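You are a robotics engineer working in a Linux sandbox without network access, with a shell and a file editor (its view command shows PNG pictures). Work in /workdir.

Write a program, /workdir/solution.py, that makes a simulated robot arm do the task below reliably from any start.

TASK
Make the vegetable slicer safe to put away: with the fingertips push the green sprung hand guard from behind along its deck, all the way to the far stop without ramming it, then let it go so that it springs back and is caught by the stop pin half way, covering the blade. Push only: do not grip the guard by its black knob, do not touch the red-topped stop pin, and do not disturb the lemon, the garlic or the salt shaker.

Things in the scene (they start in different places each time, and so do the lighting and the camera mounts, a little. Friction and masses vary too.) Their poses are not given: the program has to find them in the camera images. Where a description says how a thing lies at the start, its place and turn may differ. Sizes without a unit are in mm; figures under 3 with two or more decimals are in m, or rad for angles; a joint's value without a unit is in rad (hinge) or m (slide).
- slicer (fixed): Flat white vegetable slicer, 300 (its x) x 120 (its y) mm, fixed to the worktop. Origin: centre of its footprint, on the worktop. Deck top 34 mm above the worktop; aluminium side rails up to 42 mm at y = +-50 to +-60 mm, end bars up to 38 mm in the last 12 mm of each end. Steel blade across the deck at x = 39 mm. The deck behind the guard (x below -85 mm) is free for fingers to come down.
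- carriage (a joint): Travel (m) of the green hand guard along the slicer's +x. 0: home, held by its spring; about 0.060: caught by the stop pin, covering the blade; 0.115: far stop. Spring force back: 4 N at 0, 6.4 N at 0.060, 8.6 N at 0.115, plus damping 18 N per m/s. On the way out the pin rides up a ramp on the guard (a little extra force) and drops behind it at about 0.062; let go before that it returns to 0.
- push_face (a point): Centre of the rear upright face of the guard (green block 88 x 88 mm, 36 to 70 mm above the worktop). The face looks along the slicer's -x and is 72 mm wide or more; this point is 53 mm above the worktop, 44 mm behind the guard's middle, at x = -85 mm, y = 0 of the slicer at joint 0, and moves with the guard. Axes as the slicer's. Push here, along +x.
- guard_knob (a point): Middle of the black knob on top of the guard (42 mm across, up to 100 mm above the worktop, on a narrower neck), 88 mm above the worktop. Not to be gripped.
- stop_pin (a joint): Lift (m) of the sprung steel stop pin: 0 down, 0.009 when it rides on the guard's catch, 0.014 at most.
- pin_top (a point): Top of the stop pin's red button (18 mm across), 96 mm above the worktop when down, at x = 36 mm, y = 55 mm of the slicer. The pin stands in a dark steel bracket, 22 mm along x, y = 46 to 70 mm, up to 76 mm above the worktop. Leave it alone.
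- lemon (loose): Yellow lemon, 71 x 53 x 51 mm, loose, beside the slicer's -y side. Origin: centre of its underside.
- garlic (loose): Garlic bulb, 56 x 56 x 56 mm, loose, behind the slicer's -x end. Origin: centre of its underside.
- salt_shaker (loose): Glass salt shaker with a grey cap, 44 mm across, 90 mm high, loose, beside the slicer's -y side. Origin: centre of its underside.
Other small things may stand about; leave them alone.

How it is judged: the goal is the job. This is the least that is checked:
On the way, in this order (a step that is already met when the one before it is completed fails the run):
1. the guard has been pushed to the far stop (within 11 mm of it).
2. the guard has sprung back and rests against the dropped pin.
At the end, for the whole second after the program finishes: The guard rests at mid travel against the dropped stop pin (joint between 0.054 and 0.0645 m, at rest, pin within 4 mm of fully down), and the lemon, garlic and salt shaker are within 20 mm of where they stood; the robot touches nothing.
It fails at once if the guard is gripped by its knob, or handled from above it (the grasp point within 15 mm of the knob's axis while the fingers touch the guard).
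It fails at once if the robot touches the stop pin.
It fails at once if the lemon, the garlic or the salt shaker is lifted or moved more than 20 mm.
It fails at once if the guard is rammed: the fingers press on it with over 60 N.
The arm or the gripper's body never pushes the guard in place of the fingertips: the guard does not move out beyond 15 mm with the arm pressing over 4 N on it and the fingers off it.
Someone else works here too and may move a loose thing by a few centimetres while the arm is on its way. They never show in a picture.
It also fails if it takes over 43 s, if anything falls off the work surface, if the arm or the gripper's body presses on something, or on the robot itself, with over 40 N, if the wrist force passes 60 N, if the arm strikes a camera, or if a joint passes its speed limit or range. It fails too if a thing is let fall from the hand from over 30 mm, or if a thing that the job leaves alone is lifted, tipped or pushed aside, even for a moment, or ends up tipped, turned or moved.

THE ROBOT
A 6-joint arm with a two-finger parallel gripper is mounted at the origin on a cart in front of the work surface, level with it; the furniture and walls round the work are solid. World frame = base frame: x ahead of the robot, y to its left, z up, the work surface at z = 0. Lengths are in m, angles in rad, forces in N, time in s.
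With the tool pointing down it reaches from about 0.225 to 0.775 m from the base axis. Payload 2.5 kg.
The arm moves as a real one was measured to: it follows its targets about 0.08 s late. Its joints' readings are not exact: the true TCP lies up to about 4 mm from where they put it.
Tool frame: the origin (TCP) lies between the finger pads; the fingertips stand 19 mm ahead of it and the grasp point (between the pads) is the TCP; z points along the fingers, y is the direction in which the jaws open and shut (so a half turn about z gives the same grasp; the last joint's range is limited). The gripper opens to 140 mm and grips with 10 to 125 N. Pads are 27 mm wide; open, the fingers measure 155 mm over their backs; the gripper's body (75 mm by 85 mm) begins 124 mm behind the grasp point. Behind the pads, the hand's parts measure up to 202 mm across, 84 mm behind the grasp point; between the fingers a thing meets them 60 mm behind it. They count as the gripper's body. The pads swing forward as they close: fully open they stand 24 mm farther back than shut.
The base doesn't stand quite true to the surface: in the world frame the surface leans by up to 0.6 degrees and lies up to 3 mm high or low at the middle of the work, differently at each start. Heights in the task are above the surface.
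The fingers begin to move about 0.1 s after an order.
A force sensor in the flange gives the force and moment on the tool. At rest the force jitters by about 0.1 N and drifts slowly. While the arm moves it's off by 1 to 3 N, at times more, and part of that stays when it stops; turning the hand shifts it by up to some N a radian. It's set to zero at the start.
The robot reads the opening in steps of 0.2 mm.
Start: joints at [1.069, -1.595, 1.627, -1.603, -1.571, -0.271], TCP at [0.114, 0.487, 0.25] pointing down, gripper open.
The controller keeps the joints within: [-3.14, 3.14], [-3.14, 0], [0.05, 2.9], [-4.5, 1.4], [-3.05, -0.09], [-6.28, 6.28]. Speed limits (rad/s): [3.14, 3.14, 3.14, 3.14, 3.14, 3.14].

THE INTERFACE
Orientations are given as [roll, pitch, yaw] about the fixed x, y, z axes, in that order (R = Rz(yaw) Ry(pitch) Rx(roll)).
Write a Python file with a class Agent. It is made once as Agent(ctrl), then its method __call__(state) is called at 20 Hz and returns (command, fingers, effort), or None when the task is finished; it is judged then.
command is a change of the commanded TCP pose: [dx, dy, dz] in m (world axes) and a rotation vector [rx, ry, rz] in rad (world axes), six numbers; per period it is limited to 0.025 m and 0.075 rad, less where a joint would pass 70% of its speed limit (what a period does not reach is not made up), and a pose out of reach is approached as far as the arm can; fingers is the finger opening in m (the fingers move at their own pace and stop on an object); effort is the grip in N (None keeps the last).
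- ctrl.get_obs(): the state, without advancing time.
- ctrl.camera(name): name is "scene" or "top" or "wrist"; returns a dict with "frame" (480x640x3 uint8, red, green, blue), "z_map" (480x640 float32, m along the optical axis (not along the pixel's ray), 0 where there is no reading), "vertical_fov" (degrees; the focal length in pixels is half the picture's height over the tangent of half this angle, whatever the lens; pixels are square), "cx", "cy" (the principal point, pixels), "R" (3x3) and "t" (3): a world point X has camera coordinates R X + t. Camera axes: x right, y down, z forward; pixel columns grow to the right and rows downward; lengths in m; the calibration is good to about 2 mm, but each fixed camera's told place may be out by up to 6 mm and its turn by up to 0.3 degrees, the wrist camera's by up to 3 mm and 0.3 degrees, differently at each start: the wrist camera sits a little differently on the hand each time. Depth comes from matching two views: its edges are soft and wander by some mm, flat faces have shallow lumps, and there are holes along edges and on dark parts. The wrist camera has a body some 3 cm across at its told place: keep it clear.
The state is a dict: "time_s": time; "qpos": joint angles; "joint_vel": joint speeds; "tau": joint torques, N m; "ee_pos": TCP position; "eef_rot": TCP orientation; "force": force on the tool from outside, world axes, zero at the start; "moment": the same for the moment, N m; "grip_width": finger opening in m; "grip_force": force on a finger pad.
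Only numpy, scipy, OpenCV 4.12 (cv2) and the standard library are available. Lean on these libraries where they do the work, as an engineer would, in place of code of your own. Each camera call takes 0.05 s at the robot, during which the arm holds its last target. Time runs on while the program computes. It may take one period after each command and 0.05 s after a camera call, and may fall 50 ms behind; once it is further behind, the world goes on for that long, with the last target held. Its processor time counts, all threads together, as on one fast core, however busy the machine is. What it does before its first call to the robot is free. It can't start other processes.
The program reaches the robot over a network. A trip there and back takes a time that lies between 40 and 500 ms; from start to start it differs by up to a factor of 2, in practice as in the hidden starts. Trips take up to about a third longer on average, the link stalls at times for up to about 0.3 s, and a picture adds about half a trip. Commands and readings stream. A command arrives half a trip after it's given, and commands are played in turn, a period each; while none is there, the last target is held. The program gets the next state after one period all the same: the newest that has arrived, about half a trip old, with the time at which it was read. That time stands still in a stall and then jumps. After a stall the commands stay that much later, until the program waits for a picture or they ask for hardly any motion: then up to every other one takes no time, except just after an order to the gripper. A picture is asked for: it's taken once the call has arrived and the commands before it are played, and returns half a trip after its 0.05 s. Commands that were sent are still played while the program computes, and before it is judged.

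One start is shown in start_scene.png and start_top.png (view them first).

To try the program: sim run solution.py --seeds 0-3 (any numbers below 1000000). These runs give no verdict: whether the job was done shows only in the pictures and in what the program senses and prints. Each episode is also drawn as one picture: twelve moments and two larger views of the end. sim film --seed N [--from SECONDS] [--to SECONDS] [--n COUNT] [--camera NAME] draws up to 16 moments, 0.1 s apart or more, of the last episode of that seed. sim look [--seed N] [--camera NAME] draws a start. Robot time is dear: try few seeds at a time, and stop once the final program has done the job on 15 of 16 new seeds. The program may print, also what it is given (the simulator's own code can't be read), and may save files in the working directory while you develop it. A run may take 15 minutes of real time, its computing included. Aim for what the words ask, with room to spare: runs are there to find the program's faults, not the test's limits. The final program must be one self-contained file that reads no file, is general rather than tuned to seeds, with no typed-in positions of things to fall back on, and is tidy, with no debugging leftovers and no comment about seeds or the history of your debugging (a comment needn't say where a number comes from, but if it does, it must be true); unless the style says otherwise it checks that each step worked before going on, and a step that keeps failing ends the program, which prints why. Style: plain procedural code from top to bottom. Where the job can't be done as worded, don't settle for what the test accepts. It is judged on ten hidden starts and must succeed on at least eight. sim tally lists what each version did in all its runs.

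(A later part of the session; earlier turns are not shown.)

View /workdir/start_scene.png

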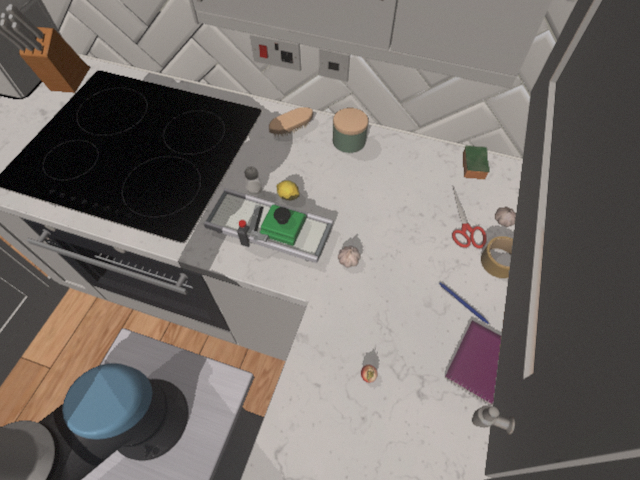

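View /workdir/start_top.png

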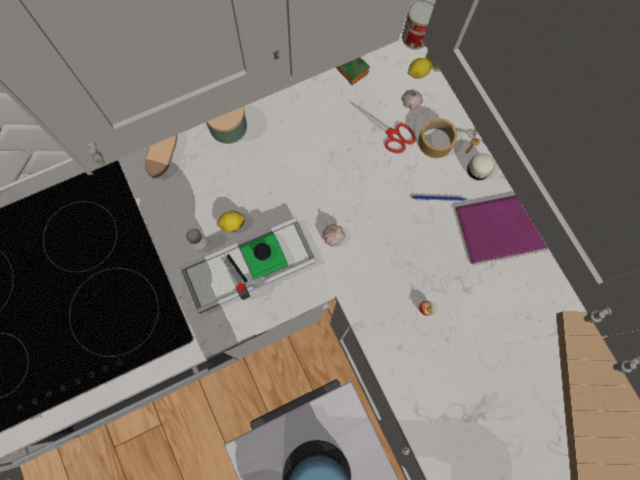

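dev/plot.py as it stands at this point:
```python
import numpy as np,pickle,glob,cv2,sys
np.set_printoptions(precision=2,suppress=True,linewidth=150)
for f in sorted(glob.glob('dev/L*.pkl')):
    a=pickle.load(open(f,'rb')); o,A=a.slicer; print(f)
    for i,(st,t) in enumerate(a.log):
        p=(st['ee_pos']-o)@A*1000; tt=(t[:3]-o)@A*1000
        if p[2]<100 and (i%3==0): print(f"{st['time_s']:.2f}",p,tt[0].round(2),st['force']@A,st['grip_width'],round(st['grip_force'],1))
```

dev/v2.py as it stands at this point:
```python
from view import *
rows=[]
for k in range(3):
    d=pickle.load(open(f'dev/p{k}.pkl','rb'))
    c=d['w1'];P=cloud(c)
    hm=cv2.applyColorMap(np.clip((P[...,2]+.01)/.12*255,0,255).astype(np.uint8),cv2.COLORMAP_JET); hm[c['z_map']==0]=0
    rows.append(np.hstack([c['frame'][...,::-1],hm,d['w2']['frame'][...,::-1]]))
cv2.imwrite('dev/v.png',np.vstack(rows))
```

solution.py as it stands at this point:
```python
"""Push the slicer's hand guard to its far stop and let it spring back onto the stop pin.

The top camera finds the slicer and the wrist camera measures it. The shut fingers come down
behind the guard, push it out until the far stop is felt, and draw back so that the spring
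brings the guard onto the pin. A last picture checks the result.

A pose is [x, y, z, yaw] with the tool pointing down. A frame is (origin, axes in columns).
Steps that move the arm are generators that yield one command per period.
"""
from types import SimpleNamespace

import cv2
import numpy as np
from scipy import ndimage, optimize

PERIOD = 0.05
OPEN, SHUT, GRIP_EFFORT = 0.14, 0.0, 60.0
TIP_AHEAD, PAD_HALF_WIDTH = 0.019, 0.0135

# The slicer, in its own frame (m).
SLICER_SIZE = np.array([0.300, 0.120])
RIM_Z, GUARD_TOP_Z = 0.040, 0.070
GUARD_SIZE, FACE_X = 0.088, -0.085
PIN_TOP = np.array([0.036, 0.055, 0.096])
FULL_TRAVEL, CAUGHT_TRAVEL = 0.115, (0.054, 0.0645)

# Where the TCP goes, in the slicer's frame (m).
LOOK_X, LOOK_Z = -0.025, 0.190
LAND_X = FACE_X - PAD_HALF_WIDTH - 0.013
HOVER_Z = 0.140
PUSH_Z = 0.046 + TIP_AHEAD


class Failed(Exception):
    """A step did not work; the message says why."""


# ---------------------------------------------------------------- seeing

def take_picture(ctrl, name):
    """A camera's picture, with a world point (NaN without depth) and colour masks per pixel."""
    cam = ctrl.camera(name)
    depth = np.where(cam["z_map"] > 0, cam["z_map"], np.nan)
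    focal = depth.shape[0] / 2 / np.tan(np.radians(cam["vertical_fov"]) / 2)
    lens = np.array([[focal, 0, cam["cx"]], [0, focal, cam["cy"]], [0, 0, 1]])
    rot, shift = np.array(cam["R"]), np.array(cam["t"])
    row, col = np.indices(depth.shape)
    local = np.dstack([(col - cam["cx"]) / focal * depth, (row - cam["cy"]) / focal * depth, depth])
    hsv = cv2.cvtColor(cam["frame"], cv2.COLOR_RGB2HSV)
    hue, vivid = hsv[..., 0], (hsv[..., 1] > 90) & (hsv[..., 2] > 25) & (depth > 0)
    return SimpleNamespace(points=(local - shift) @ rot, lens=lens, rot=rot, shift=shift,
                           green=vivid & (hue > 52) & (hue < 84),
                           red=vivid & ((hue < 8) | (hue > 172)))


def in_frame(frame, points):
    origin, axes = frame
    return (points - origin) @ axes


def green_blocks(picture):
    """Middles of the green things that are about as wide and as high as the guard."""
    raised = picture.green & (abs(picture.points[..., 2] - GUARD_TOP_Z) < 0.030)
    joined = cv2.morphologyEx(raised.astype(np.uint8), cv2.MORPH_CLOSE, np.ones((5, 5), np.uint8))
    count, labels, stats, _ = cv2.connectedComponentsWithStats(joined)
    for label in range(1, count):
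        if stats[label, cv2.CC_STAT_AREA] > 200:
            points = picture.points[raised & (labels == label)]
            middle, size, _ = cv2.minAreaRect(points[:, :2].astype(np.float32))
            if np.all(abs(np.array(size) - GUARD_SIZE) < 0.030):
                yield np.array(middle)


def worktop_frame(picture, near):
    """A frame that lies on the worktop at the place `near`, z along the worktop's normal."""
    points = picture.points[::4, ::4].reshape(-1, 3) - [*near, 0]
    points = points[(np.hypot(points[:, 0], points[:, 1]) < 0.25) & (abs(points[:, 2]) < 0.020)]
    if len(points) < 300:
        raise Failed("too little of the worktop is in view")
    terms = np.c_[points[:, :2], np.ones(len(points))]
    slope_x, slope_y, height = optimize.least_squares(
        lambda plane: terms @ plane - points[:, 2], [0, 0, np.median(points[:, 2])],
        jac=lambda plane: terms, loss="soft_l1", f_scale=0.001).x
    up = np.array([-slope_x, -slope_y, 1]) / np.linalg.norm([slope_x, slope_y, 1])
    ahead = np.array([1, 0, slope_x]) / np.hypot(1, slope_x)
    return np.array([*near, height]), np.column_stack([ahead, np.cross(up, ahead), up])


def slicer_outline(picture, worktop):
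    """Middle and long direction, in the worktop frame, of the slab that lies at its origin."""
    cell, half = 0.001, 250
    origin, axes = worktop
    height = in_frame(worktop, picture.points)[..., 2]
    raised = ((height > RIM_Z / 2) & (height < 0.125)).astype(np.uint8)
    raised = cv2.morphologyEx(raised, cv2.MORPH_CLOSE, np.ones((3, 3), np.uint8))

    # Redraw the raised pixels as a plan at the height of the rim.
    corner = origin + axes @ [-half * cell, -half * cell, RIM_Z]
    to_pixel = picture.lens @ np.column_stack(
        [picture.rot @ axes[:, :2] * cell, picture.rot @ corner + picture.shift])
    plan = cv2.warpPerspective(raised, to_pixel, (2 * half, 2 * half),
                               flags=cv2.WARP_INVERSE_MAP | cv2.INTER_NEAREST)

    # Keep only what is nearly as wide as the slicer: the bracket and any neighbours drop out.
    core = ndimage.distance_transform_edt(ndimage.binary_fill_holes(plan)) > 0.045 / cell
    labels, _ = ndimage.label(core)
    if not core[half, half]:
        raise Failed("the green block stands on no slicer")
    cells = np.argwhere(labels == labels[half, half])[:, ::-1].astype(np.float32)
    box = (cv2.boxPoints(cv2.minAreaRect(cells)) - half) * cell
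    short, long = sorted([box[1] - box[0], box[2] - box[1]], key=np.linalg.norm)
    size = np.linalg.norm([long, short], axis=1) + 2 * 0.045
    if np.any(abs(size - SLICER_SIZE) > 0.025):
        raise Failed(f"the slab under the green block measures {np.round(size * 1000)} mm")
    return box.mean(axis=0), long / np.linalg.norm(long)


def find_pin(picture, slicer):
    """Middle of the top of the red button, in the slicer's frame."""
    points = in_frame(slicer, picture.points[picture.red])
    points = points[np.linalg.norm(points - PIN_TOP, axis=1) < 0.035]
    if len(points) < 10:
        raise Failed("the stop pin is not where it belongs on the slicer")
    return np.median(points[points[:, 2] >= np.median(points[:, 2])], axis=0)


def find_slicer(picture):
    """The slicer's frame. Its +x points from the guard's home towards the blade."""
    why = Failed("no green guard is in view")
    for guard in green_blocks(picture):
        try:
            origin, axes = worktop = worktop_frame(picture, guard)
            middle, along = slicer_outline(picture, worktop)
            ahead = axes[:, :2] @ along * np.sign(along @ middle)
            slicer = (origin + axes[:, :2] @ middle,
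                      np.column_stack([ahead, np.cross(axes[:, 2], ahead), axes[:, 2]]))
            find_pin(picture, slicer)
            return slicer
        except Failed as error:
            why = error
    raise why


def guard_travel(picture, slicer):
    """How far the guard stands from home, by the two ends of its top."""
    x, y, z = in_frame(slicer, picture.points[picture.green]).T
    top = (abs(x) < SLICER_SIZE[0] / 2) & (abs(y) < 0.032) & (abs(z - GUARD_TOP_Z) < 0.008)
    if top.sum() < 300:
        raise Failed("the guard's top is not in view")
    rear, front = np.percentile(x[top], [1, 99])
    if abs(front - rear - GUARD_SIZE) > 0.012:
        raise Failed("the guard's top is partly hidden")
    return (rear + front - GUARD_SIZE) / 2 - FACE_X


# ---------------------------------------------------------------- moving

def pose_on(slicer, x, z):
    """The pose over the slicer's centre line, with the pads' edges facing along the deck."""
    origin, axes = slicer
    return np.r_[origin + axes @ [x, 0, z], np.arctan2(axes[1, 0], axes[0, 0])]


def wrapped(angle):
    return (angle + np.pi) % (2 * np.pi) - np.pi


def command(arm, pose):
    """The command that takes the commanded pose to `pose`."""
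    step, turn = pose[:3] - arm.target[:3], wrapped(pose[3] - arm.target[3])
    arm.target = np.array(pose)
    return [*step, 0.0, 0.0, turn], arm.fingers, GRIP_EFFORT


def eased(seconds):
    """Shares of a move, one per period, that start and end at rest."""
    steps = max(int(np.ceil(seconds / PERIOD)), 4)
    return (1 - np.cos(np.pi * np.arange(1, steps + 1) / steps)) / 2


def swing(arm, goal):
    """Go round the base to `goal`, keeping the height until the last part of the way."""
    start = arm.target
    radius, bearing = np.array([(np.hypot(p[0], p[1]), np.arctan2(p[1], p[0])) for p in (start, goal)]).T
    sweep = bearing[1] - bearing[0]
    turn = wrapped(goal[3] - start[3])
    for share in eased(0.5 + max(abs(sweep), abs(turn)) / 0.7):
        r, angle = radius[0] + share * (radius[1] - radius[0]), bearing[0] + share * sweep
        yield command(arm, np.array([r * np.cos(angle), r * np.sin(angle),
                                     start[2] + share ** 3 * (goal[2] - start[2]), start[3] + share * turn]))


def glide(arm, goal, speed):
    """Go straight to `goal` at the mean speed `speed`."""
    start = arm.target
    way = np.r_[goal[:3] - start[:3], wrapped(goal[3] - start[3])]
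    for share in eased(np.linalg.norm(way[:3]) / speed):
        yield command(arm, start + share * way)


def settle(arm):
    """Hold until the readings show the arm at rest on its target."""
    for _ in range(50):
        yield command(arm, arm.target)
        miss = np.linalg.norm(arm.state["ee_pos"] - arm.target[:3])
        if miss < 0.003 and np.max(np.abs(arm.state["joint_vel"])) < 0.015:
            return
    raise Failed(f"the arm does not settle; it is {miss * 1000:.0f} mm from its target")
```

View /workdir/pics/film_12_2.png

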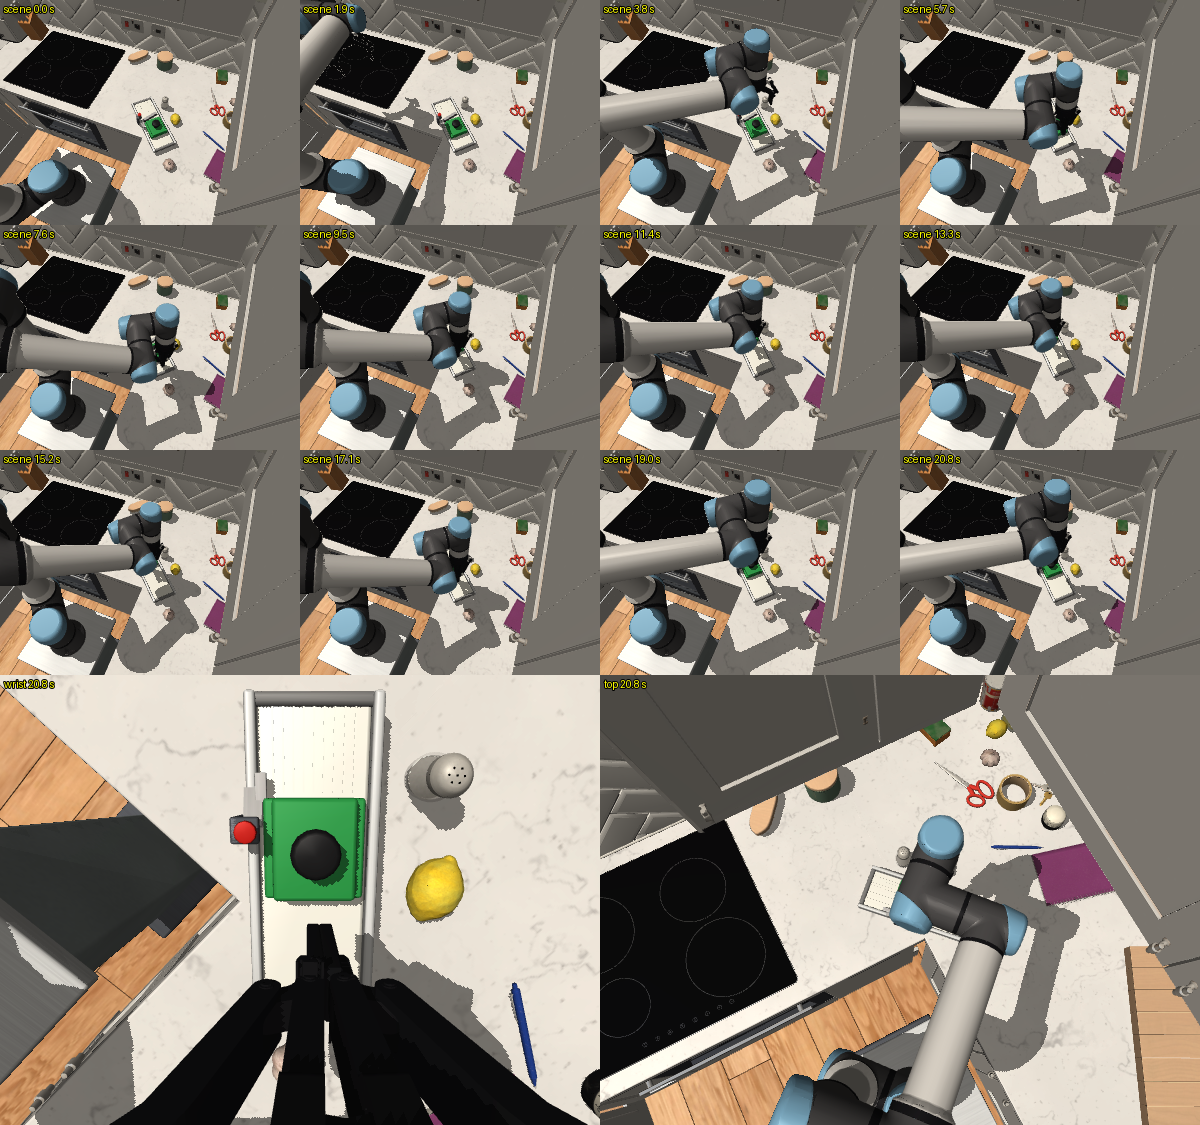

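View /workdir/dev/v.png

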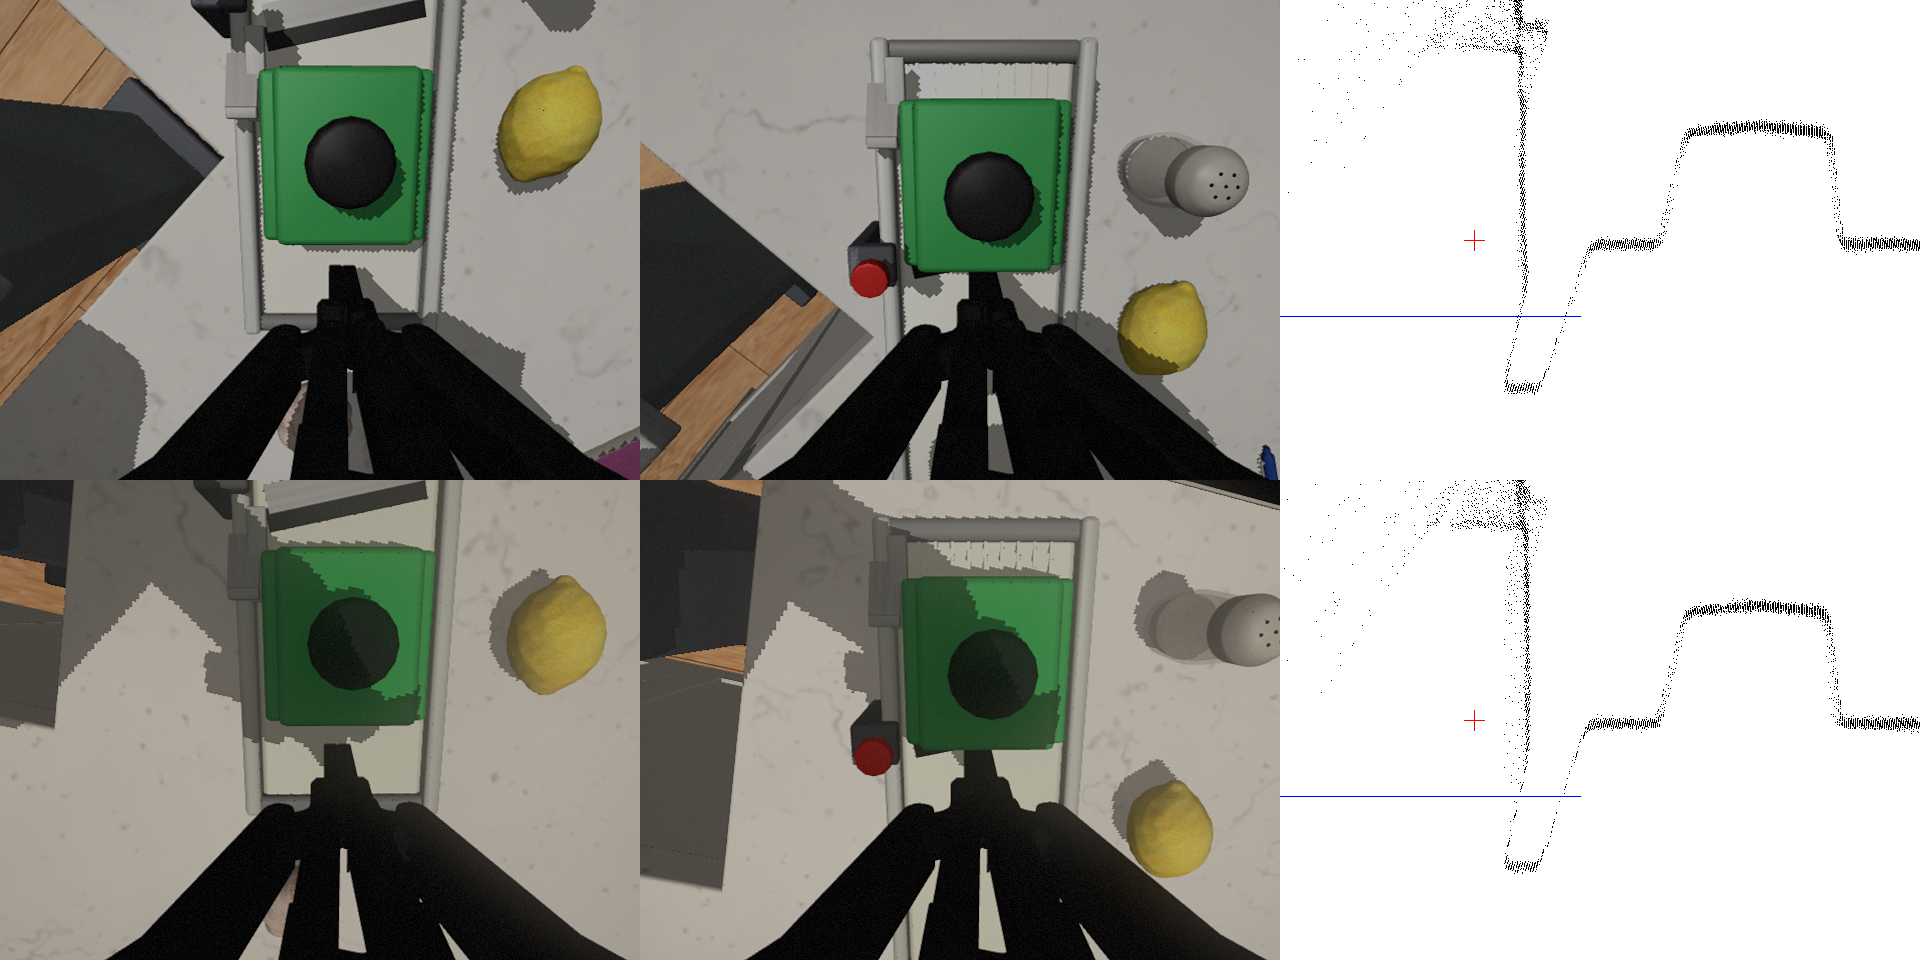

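```bash
cd /workdir; python - <<'E'
s=open('solution.py').read()
head=s[:s.index("# ---------------------------------------------------------------- moving")]
head=head.replace('''HOVER_Z = 0.140
PUSH_Z = 0.046 + TIP_AHEAD
''','''STOP_X = FACE_X - PAD_HALF_WIDTH + FULL_TRAVEL
HOVER_Z = 0.150
PUSH_Z = 0.047 + TIP_AHEAD

# Feeling for the far stop.
STOP_MARGIN = 0.007      # m before and after the expected stop
CREEP_SPEED = 0.003      # m/s
CREEP_LEAD = 0.002       # m that the command may run ahead of the readings
STOP_FORCE = 4.0         # N on top of the spring

ATTEMPTS = 2
LATEST_RETRY = 24.0      # s; a later attempt might not end in time
''')
head=head.rstrip()+'''


def locate_slicer(ctrl, cameras):
    """The slicer's frame and the picture it was found in, trying the cameras in turn."""
    for name in cameras:
        picture = take_picture(ctrl, name)
        try:
            return find_slicer(picture), picture
        except Failed as error:
            print(f"{name} camera: {error}")
    raise Failed("the slicer cannot be found")


def check_deck_free(picture, slicer):
    """Nothing may stand where the fingers come down."""
    x, y, z = in_frame(slicer, picture.points.reshape(-1, 3)).T
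    footprint = (x > LAND_X - 0.022) & (x < LAND_X + 0.005) & (abs(y) < 0.030)
    if np.sum(footprint & (z > RIM_Z + 0.008) & (z < HOVER_Z - TIP_AHEAD)) > 100:
        raise Failed("something stands on the deck behind the guard")


def check_caught(picture, slicer, pin_down_z):
    """The guard must stand at mid travel with the pin down."""
    travel = guard_travel(picture, slicer)
    lift = find_pin(picture, slicer)[2] - pin_down_z
    seen = f"the guard rests at {travel * 1000:.1f} mm, the pin is lifted {lift * 1000:.1f} mm"
    if not CAUGHT_TRAVEL[0] < travel < CAUGHT_TRAVEL[1] or lift > 0.004:
        raise Failed(f"not caught: {seen}")
    print(f"Done: {seen}.")


'''
tail='''# ---------------------------------------------------------------- moving

def pose_on(slicer, x, z):
    """The pose over the slicer's centre line, with the pads' edges facing along the deck."""
    origin, axes = slicer
    return np.r_[origin + axes @ [x, 0, z], np.arctan2(axes[1, 0], axes[0, 0])]


def wrapped(angle):
    return (angle + np.pi) % (2 * np.pi) - np.pi


def command(arm, pose):
    """The command that takes the commanded pose to `pose`."""
    step, turn = pose[:3] - arm.target[:3], wrapped(pose[3] - arm.target[3])
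    arm.target = pose
    return [*step, 0.0, 0.0, turn], arm.fingers, GRIP_EFFORT


def eased(seconds):
    """Shares of a move, one per period, that start and end at rest."""
    steps = max(int(np.ceil(seconds / PERIOD)), 4)
    return (1 - np.cos(np.pi * np.arange(1, steps + 1) / steps)) / 2


def settle(arm):
    """Hold until the readings show the arm at rest on its target."""
    for _ in range(60):
        yield command(arm, arm.target)
        miss = np.linalg.norm(arm.state["ee_pos"] - arm.target[:3])
        if miss < 0.003 and np.max(np.abs(arm.state["joint_vel"])) < 0.015:
            return
    raise Failed(f"the arm does not settle; it is {miss * 1000:.0f} mm from its target")


def swing(arm, goal):
    """Go round the base to `goal`. Reach and height change late, clear of walls and worktop."""
    start = arm.target
    radius, bearing = np.hypot(start[0], start[1]), np.arctan2(start[1], start[0])
    reach = np.hypot(goal[0], goal[1]) - radius
    sweep = np.arctan2(goal[1], goal[0]) - bearing
    turn = wrapped(goal[3] - start[3])
    for share in eased(0.5 + max(abs(sweep), abs(turn)) / 0.65):
        late = share ** 4
        r, angle = radius + late * reach, bearing + share * sweep
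        height = start[2] + late * (goal[2] - start[2])
        yield command(arm, np.array([r * np.cos(angle), r * np.sin(angle), height,
                                     start[3] + share * turn]))


def glide(arm, goal, speed, force_limit=np.inf):
    """Go straight to `goal` at the mean speed `speed`; give up if the force changes too much."""
    start, start_force = arm.target, np.array(arm.state["force"])
    way = np.r_[goal[:3] - start[:3], wrapped(goal[3] - start[3])]
    for share in eased(np.linalg.norm(way[:3]) / speed):
        yield command(arm, start + share * way)
        force = np.linalg.norm(arm.state["force"] - start_force)
        if force > force_limit:
            raise Failed(f"the fingers met an unexpected {force:.0f} N")


# ---------------------------------------------------------------- the job

def come_down(arm, slicer):
    """Shut the fingers and lower them behind the guard."""
    arm.fingers = SHUT
    yield from glide(arm, pose_on(slicer, LAND_X, HOVER_Z), 0.08)
    yield from settle(arm)
    for _ in range(60):
        if arm.state["grip_width"] < 0.002:
            break
        yield command(arm, arm.target)
    else:
        raise Failed("the fingers do not shut")
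    yield from glide(arm, pose_on(slicer, LAND_X, PUSH_Z), 0.05, force_limit=12)
    yield from settle(arm)


def feel_for_stop(arm, slicer):
    """Creep on until the force rises above the spring's.

    The command never gets far ahead of the last reading, so the force on the stop stays
    bounded however late the readings come.
    """
    along = slicer[1][:, 0]
    spring = -arm.state["force"] @ along
    x = in_frame(slicer, arm.target[:3])[0]
    lead = x - in_frame(slicer, arm.state["ee_pos"])[0] + CREEP_LEAD
    for _ in range(200):
        reached = in_frame(slicer, arm.state["ee_pos"])[0]
        if -arm.state["force"] @ along > spring + STOP_FORCE:
            return
        if reached > STOP_X + STOP_MARGIN:
            break
        x = max(x, min(x + CREEP_SPEED * PERIOD, reached + lead))
        yield command(arm, pose_on(slicer, x, PUSH_Z))
    raise Failed("the far stop was not felt")


def push_to_stop(ctrl, arm, slicer):
    """Push the guard out, gently onto its far stop, and see that it is there."""
    yield from glide(arm, pose_on(slicer, STOP_X - STOP_MARGIN, PUSH_Z), 0.03, force_limit=28)
    yield from settle(arm)
    yield from feel_for_stop(arm, slicer)
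    travel = guard_travel(take_picture(ctrl, "wrist"), slicer)
    if travel < FULL_TRAVEL - 0.005:
        raise Failed(f"the guard jams at {travel * 1000:.1f} mm")
    print(f"Far stop felt, with the guard seen at {travel * 1000:.1f} mm.")


def let_go(arm, slicer):
    """Draw back along the deck, so that the knob cannot spring into the fingers, and rise."""
    height = in_frame(slicer, arm.target[:3])[2]
    yield from glide(arm, pose_on(slicer, LAND_X, height), 0.12)
    yield from glide(arm, pose_on(slicer, LAND_X, HOVER_Z), 0.12)
    yield from glide(arm, pose_on(slicer, LOOK_X, LOOK_Z), 0.12)
    yield from settle(arm)


def do_job(ctrl, arm):
    slicer, _ = locate_slicer(ctrl, ["top", "scene", "top", "scene"])
    yield from swing(arm, pose_on(slicer, LOOK_X, LOOK_Z))
    yield from settle(arm)

    slicer, picture = locate_slicer(ctrl, ["wrist"] * 3)
    check_deck_free(picture, slicer)
    pin_down_z = find_pin(picture, slicer)[2]

    for _ in range(ATTEMPTS):
        pushed = True
        try:
            yield from come_down(arm, slicer)
            yield from push_to_stop(ctrl, arm, slicer)
        except Failed as error:
            print(f"The push failed: {error}.")
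            pushed = False
        yield from let_go(arm, slicer)

        if pushed:
            try:
                check_caught(take_picture(ctrl, "wrist"), slicer, pin_down_z)
                return
            except Failed as error:
                print(f"The last check failed: {error}.")
        if arm.state["time_s"] > LATEST_RETRY:
            break
    raise Failed("the guard could not be pushed to its stop and left on the pin")


class Agent:
    def __init__(self, ctrl):
        state = ctrl.get_obs()
        self.arm = SimpleNamespace(state=state, fingers=OPEN,
                                   target=np.r_[state["ee_pos"], state["eef_rot"][2]])
        self.commands = do_job(ctrl, self.arm)

    def __call__(self, state):
        self.arm.state = state
        try:
            return next(self.commands, None)
        except Failed as error:
            print(f"Stopped: {error}.")
            return None
'''
open('solution.py','w').write(head+tail)
E
cat > dev/t2.py <<'E'
import sys,pickle,glob; sys.path.insert(0,'/workdir')
from solution import *
class C:
    def __init__(s,d): s.d=d
    def camera(s,n): return s.d[n]
for f in glob.glob('dev/L*.pkl'):
    a=pickle.load(open(f,'rb')); print([guard_travel(take_picture(C(a.pics),i),a.slicer) for i in (0,1)])
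for k in range(3):
    p=take_picture(C(pickle.load(open(f'dev/p{k}.pkl','rb'))),'w1'); s=find_slicer(p); check_deck_free(p,s)
    x,y,z=in_frame(s,p.points.reshape(-1,3)).T; m=(x > LAND_X - 0.022) & (x < LAND_X + 0.005) & (abs(y) < 0.030); print(m.sum(),np.sort(z[m])[[-100,-1]])
E
python dev/t2.py && sim run solution.py --seeds 10-13
```

```text
[np.float64(0.00014350969939004588), np.float64(0.11544893278679856)]
[np.float64(0.0005135650634160577), np.float64(0.11550943726276819)]
1665 [0.0350469  0.20043436]
1661 [0.03509894 0.21770831]
1707 [0.03503572 0.21264605]
seed 10: ran (20.02 s)
  peaks (forces smoothed over 0.04 s; joint_speed as a share of its limit): {'wrist_N': 17.51, 'joint_speed': 0.27}
  printed:
    Far stop felt, with the guard seen at 114.9 mm.
    Done: the guard rests at 57.9 mm, the pin is lifted -0.1 mm.
seed 11: ran (19.27 s)
  peaks (forces smoothed over 0.04 s; joint_speed as a share of its limit): {'wrist_N': 16.87, 'joint_speed': 0.27}
  printed:
    Far stop felt, with the guard seen at 114.5 mm.
    Done: the guard rests at 58.1 mm, the pin is lifted 0.1 mm.
seed 12: ran (18.87 s)
  peaks (forces smoothed over 0.04 s; joint_speed as a share of its limit): {'wrist_N': 23.59, 'joint_speed': 0.27}
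  printed:
    Far stop felt, with the guard seen at 115.7 mm.
    Done: the guard rests at 58.7 mm, the pin is lifted 0.3 mm.
seed 13: ran (18.45 s)
  peaks (forces smoothed over 0.04 s; joint_speed as a share of its limit): {'wrist_N': 15.71, 'joint_speed': 0.27}
  printed:
    Far stop felt, with the guard seen at 114.0 mm.
    Done: the guard rests at 57.7 mm, the pin is lifted 0.0 mm.
seed 10 drawn, picture: /workdir/pics/film_16_10.png
seed 11 drawn, picture: /workdir/pics/film_16_11.png
seed 12 drawn, picture: /workdir/pics/film_16_12.png
seed 13 drawn, picture: /workdir/pics/film_16_13.png
4 run
```

View /workdir/pics/film_16_12.png

```bash
cd /workdir; sim film --seed 12 --from 5 --to 17.5 --n 16 --camera wrist
```

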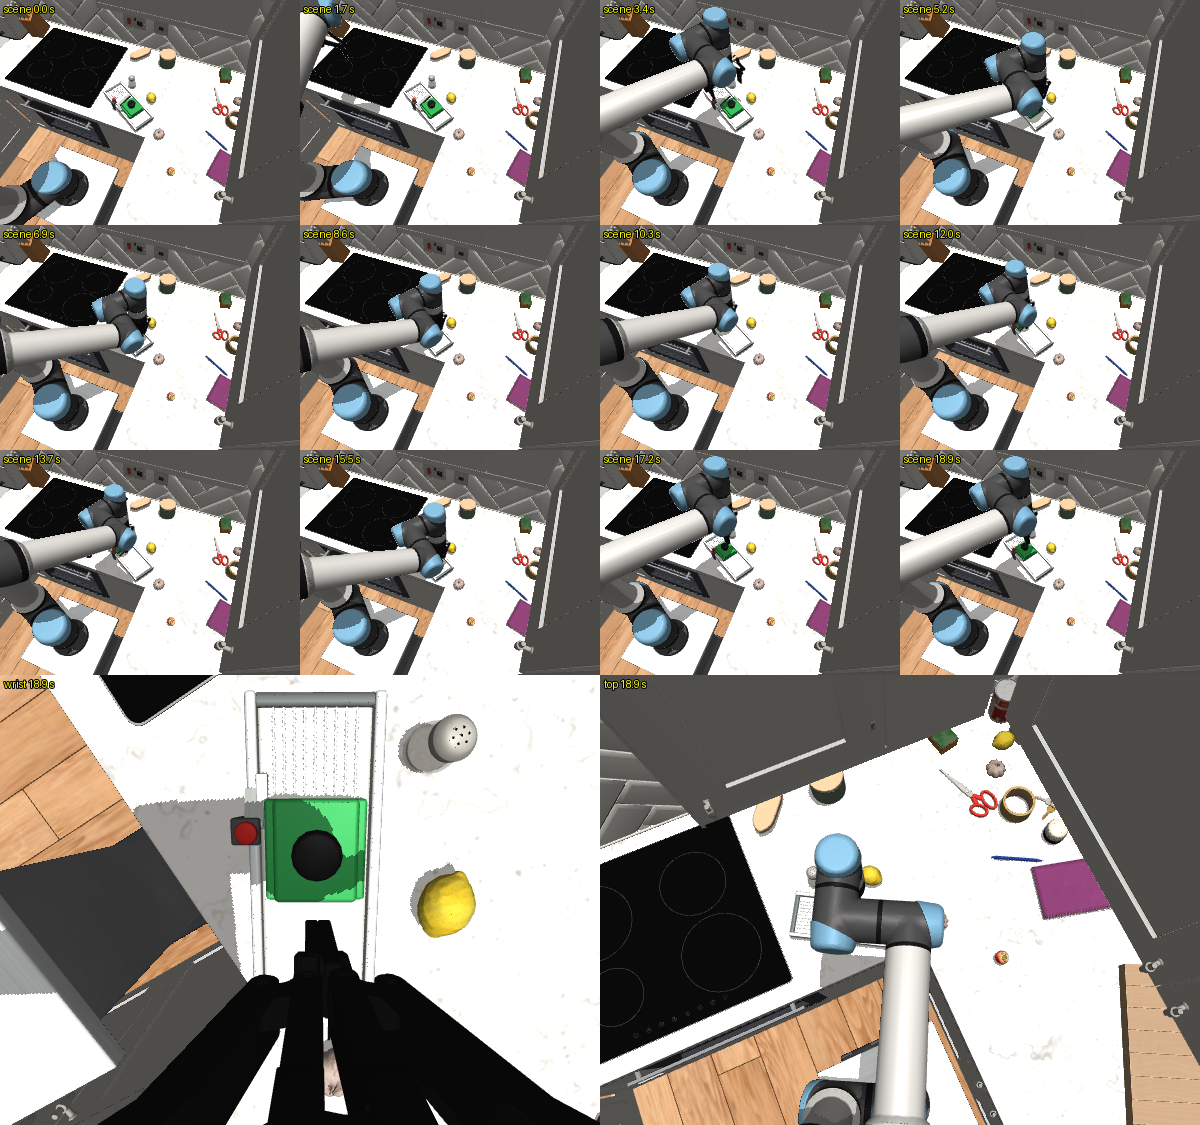

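```text
picture: /workdir/pics/part_0_12.png
```

View /workdir/pics/part_0_12.png

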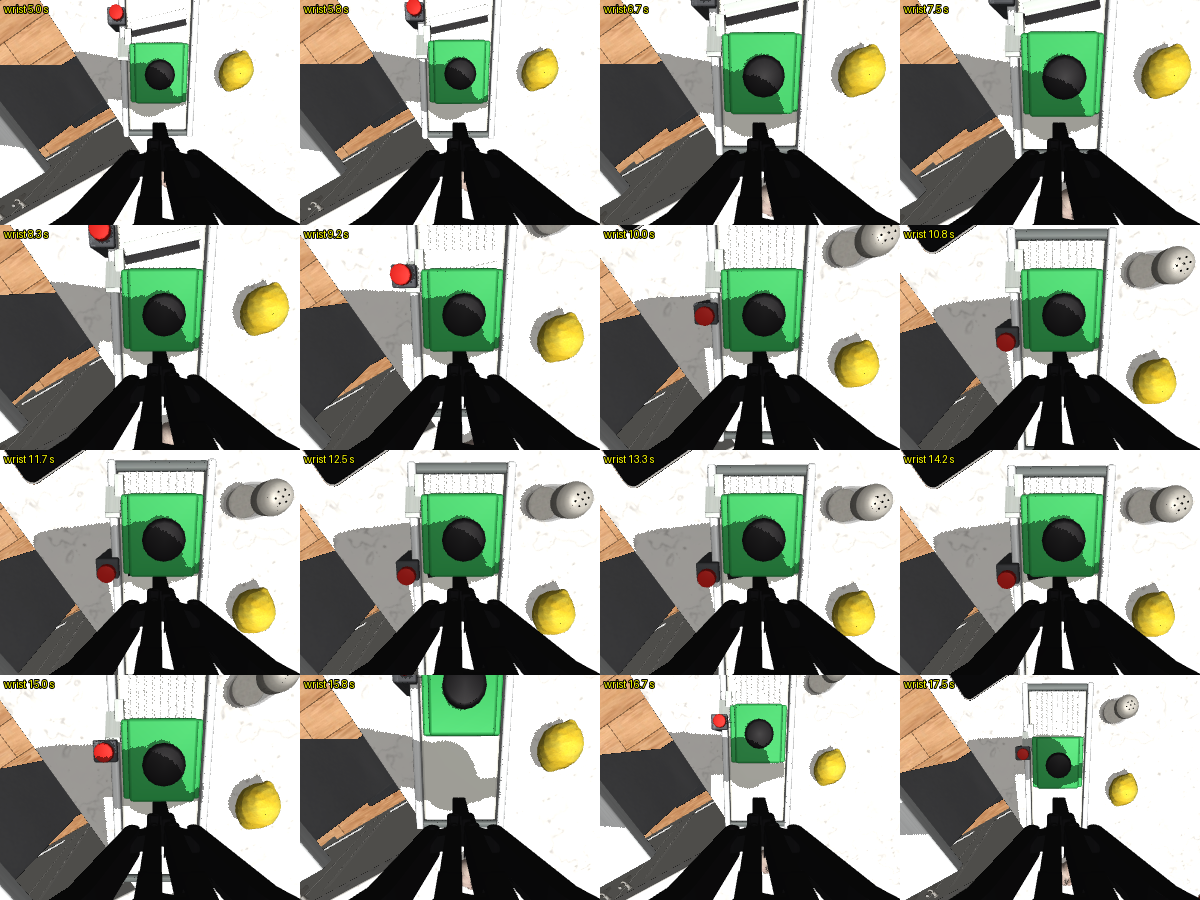

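```bash
cd /workdir; sim run solution.py --seeds 14-19
```

```text
seed 14: ran (19.5 s)
  peaks (forces smoothed over 0.04 s; joint_speed as a share of its limit): {'wrist_N': 17.84, 'joint_speed': 0.32}
  printed:
    Far stop felt, with the guard seen at 115.9 mm.
    Done: the guard rests at 59.4 mm, the pin is lifted -0.1 mm.
seed 15: ran (18.65 s)
  peaks (forces smoothed over 0.04 s; joint_speed as a share of its limit): {'wrist_N': 21.24, 'joint_speed': 0.26}
  printed:
    Far stop felt, with the guard seen at 116.3 mm.
    Done: the guard rests at 58.7 mm, the pin is lifted -0.2 mm.
seed 16: ran (19.53 s)
  peaks (forces smoothed over 0.04 s; joint_speed as a share of its limit): {'wrist_N': 18.44, 'joint_speed': 0.27}
  printed:
    Far stop felt, with the guard seen at 115.5 mm.
    Done: the guard rests at 59.3 mm, the pin is lifted 0.1 mm.
seed 17: ran (18.23 s)
  peaks (forces smoothed over 0.04 s; joint_speed as a share of its limit): {'wrist_N': 17.51, 'joint_speed': 0.27}
  printed:
    Far stop felt, with the guard seen at 114.7 mm.
    Done: the guard rests at 58.0 mm, the pin is lifted -0.1 mm.
seed 18: ran (19.16 s)
  peaks (forces smoothed over 0.04 s; joint_speed as a share of its limit): {'wrist_N': 20.07, 'joint_speed': 0.27}
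  printed:
    Far stop felt, with the guard seen at 115.3 mm.
    Done: the guard rests at 58.7 mm, the pin is lifted -0.0 mm.
seed 19: ran (18.77 s)
  peaks (forces smoothed over 0.04 s; joint_speed as a share of its limit): {'wrist_N': 18.6, 'joint_speed': 0.27}
  printed:
    Far stop felt, with the guard seen at 115.3 mm.
    Done: the guard rests at 58.9 mm, the pin is lifted 0.0 mm.
seed 14 drawn, picture: /workdir/pics/film_22_14.png
seed 15 drawn, picture: /workdir/pics/film_22_15.png
seed 16 drawn, picture: /workdir/pics/film_22_16.png
seed 17 drawn, picture: /workdir/pics/film_22_17.png
seed 18 drawn, picture: /workdir/pics/film_22_18.png
seed 19 drawn, picture: /workdir/pics/film_22_19.png
6 run
```

```bash
cd /workdir; sim run solution.py --seeds 20-25; sim tally
python - <<'E'
import cv2,glob,numpy as np
fs=sorted((f for f in glob.glob('pics/film_*.png') if int(f.split('_')[-1][:-4])>=10),key=lambda f:int(f.split('_')[-1][:-4]))
t=[]
for f in fs:
    im=cv2.imread(f); a=np.hstack([im[:225,:300],im[450:675,900:],cv2.resize(im[675:,:600],(300,225),interpolation=cv2.INTER_AREA)])
    cv2.putText(a,f.split('_')[-1][:-4],(5,215),0,.8,(0,0,255),2); t.append(a)
cv2.imwrite('dev/v.png',np.vstack([np.hstack(t[i:i+2]) for i in range(0,16,2)]))
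E
```

View /workdir/dev/v.png

```text
seed 20: ran (18.96 s)
  peaks (forces smoothed over 0.04 s; joint_speed as a share of its limit): {'wrist_N': 16.73, 'joint_speed': 0.27}
  printed:
    Far stop felt, with the guard seen at 115.9 mm.
    Done: the guard rests at 59.2 mm, the pin is lifted 0.0 mm.
seed 21: ran (18.68 s)
  peaks (forces smoothed over 0.04 s; joint_speed as a share of its limit): {'wrist_N': 20.97, 'joint_speed': 0.27}
  printed:
    Far stop felt, with the guard seen at 115.6 mm.
    Done: the guard rests at 58.8 mm, the pin is lifted -0.2 mm.
seed 22: ran (19.69 s)
  peaks (forces smoothed over 0.04 s; joint_speed as a share of its limit): {'wrist_N': 20.06, 'joint_speed': 0.3}
  printed:
    Far stop felt, with the guard seen at 115.0 mm.
    Done: the guard rests at 58.7 mm, the pin is lifted -0.1 mm.
seed 23: ran (19.41 s)
  peaks (forces smoothed over 0.04 s; joint_speed as a share of its limit): {'wrist_N': 19.52, 'joint_speed': 0.28}
  printed:
    Far stop felt, with the guard seen at 116.4 mm.
    Done: the guard rests at 59.4 mm, the pin is lifted 0.1 mm.
seed 24: ran (18.96 s)
  peaks (forces smoothed over 0.04 s; joint_speed as a share of its limit): {'wrist_N': 17.35, 'joint_speed': 0.27}
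  printed:
    Far stop felt, with the guard seen at 115.6 mm.
    Done: the guard rests at 59.4 mm, the pin is lifted -0.0 mm.
seed 25: ran (19.4 s)
  peaks (forces smoothed over 0.04 s; joint_speed as a share of its limit): {'wrist_N': 19.54, 'joint_speed': 0.27}
  printed:
    Far stop felt, with the guard seen at 114.9 mm.
    Done: the guard rests at 58.1 mm, the pin is lifted -0.0 mm.
seed 20 drawn, picture: /workdir/pics/film_28_20.png
seed 21 drawn, picture: /workdir/pics/film_28_21.png
seed 22 drawn, picture: /workdir/pics/film_28_22.png
seed 23 drawn, picture: /workdir/pics/film_28_23.png
seed 24 drawn, picture: /workdir/pics/film_28_24.png
seed 25 drawn, picture: /workdir/pics/film_28_25.png
6 run
version 1, dev/grab.py: 4 runs, on seeds 0-3; peak wrist force 0 N, highest fall 0 mm, largest shift of a thing to be left alone 0 mm
version 2, dev/probe.py: 3 runs, on seeds 2-4; peak wrist force 1 N, highest fall 0 mm, largest shift of a thing to be left alone 1 mm
version 3, dev/probe2.py: 3 runs, on seeds 0-2; peak wrist force 13 N, highest fall 0 mm, largest shift of a thing to be left alone 0 mm
version 4, dev/probe2.py: 2 runs, on seeds 1-2; peak wrist force 26 N, highest fall 0 mm, largest shift of a thing to be left alone 0 mm
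version 5, solution.py as it stands: 16 runs, on seeds 10-25; peak wrist force 24 N, highest fall 0 mm, largest shift of a thing to be left alone 1 mm
```

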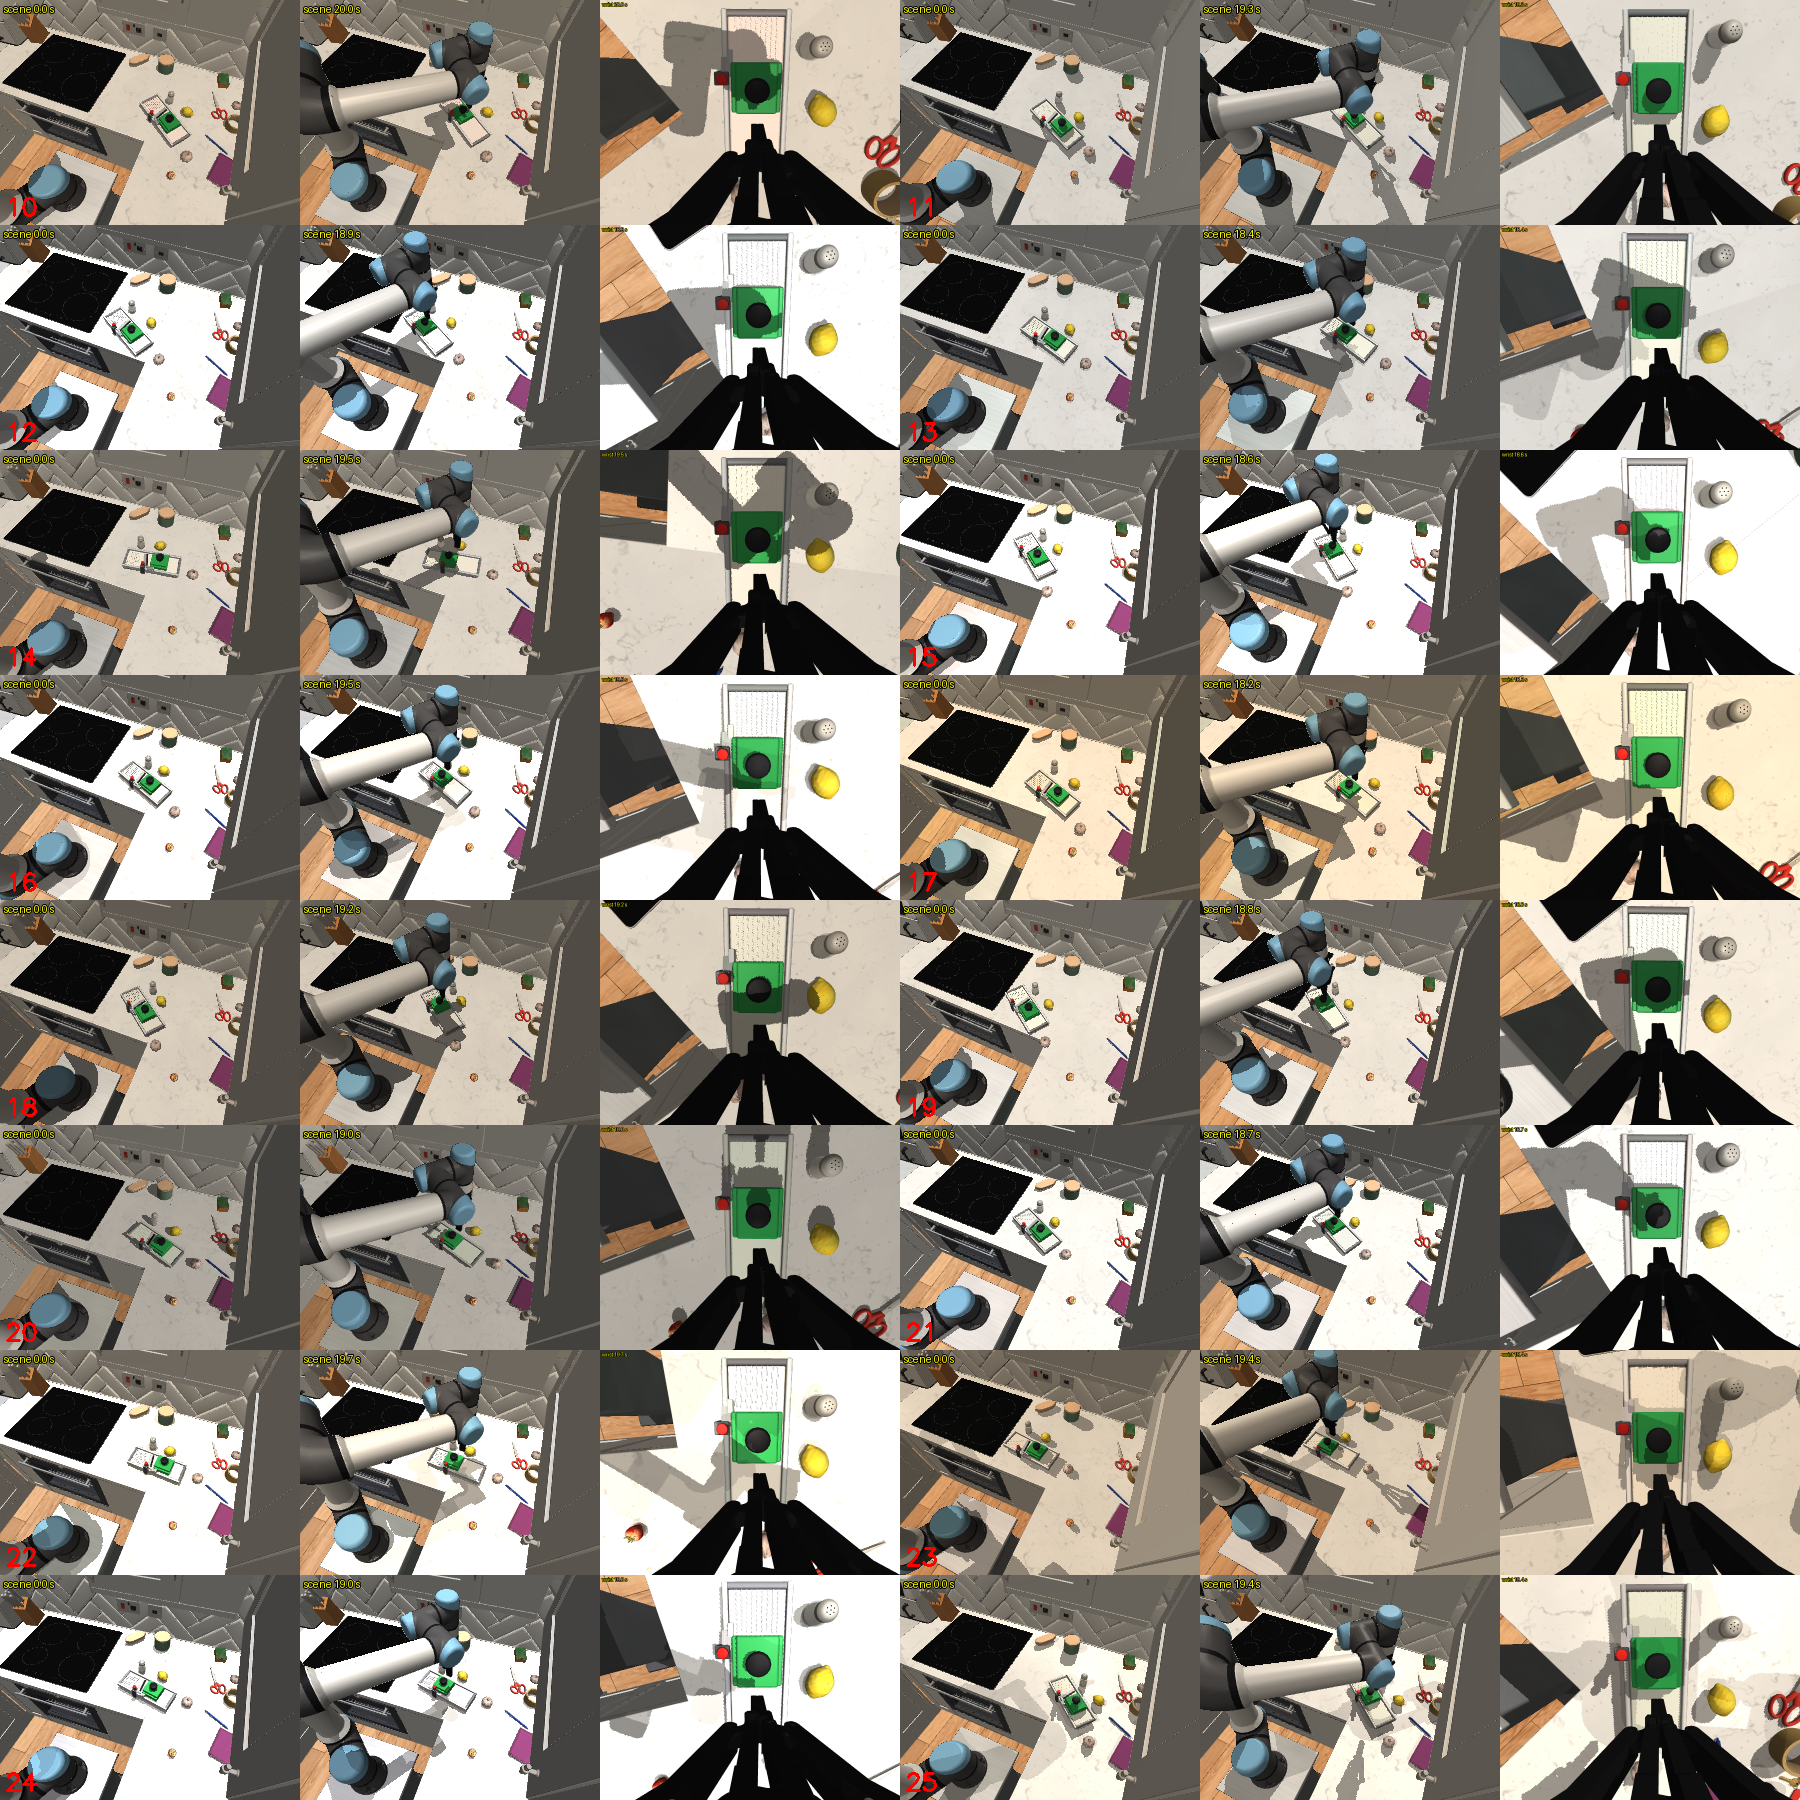

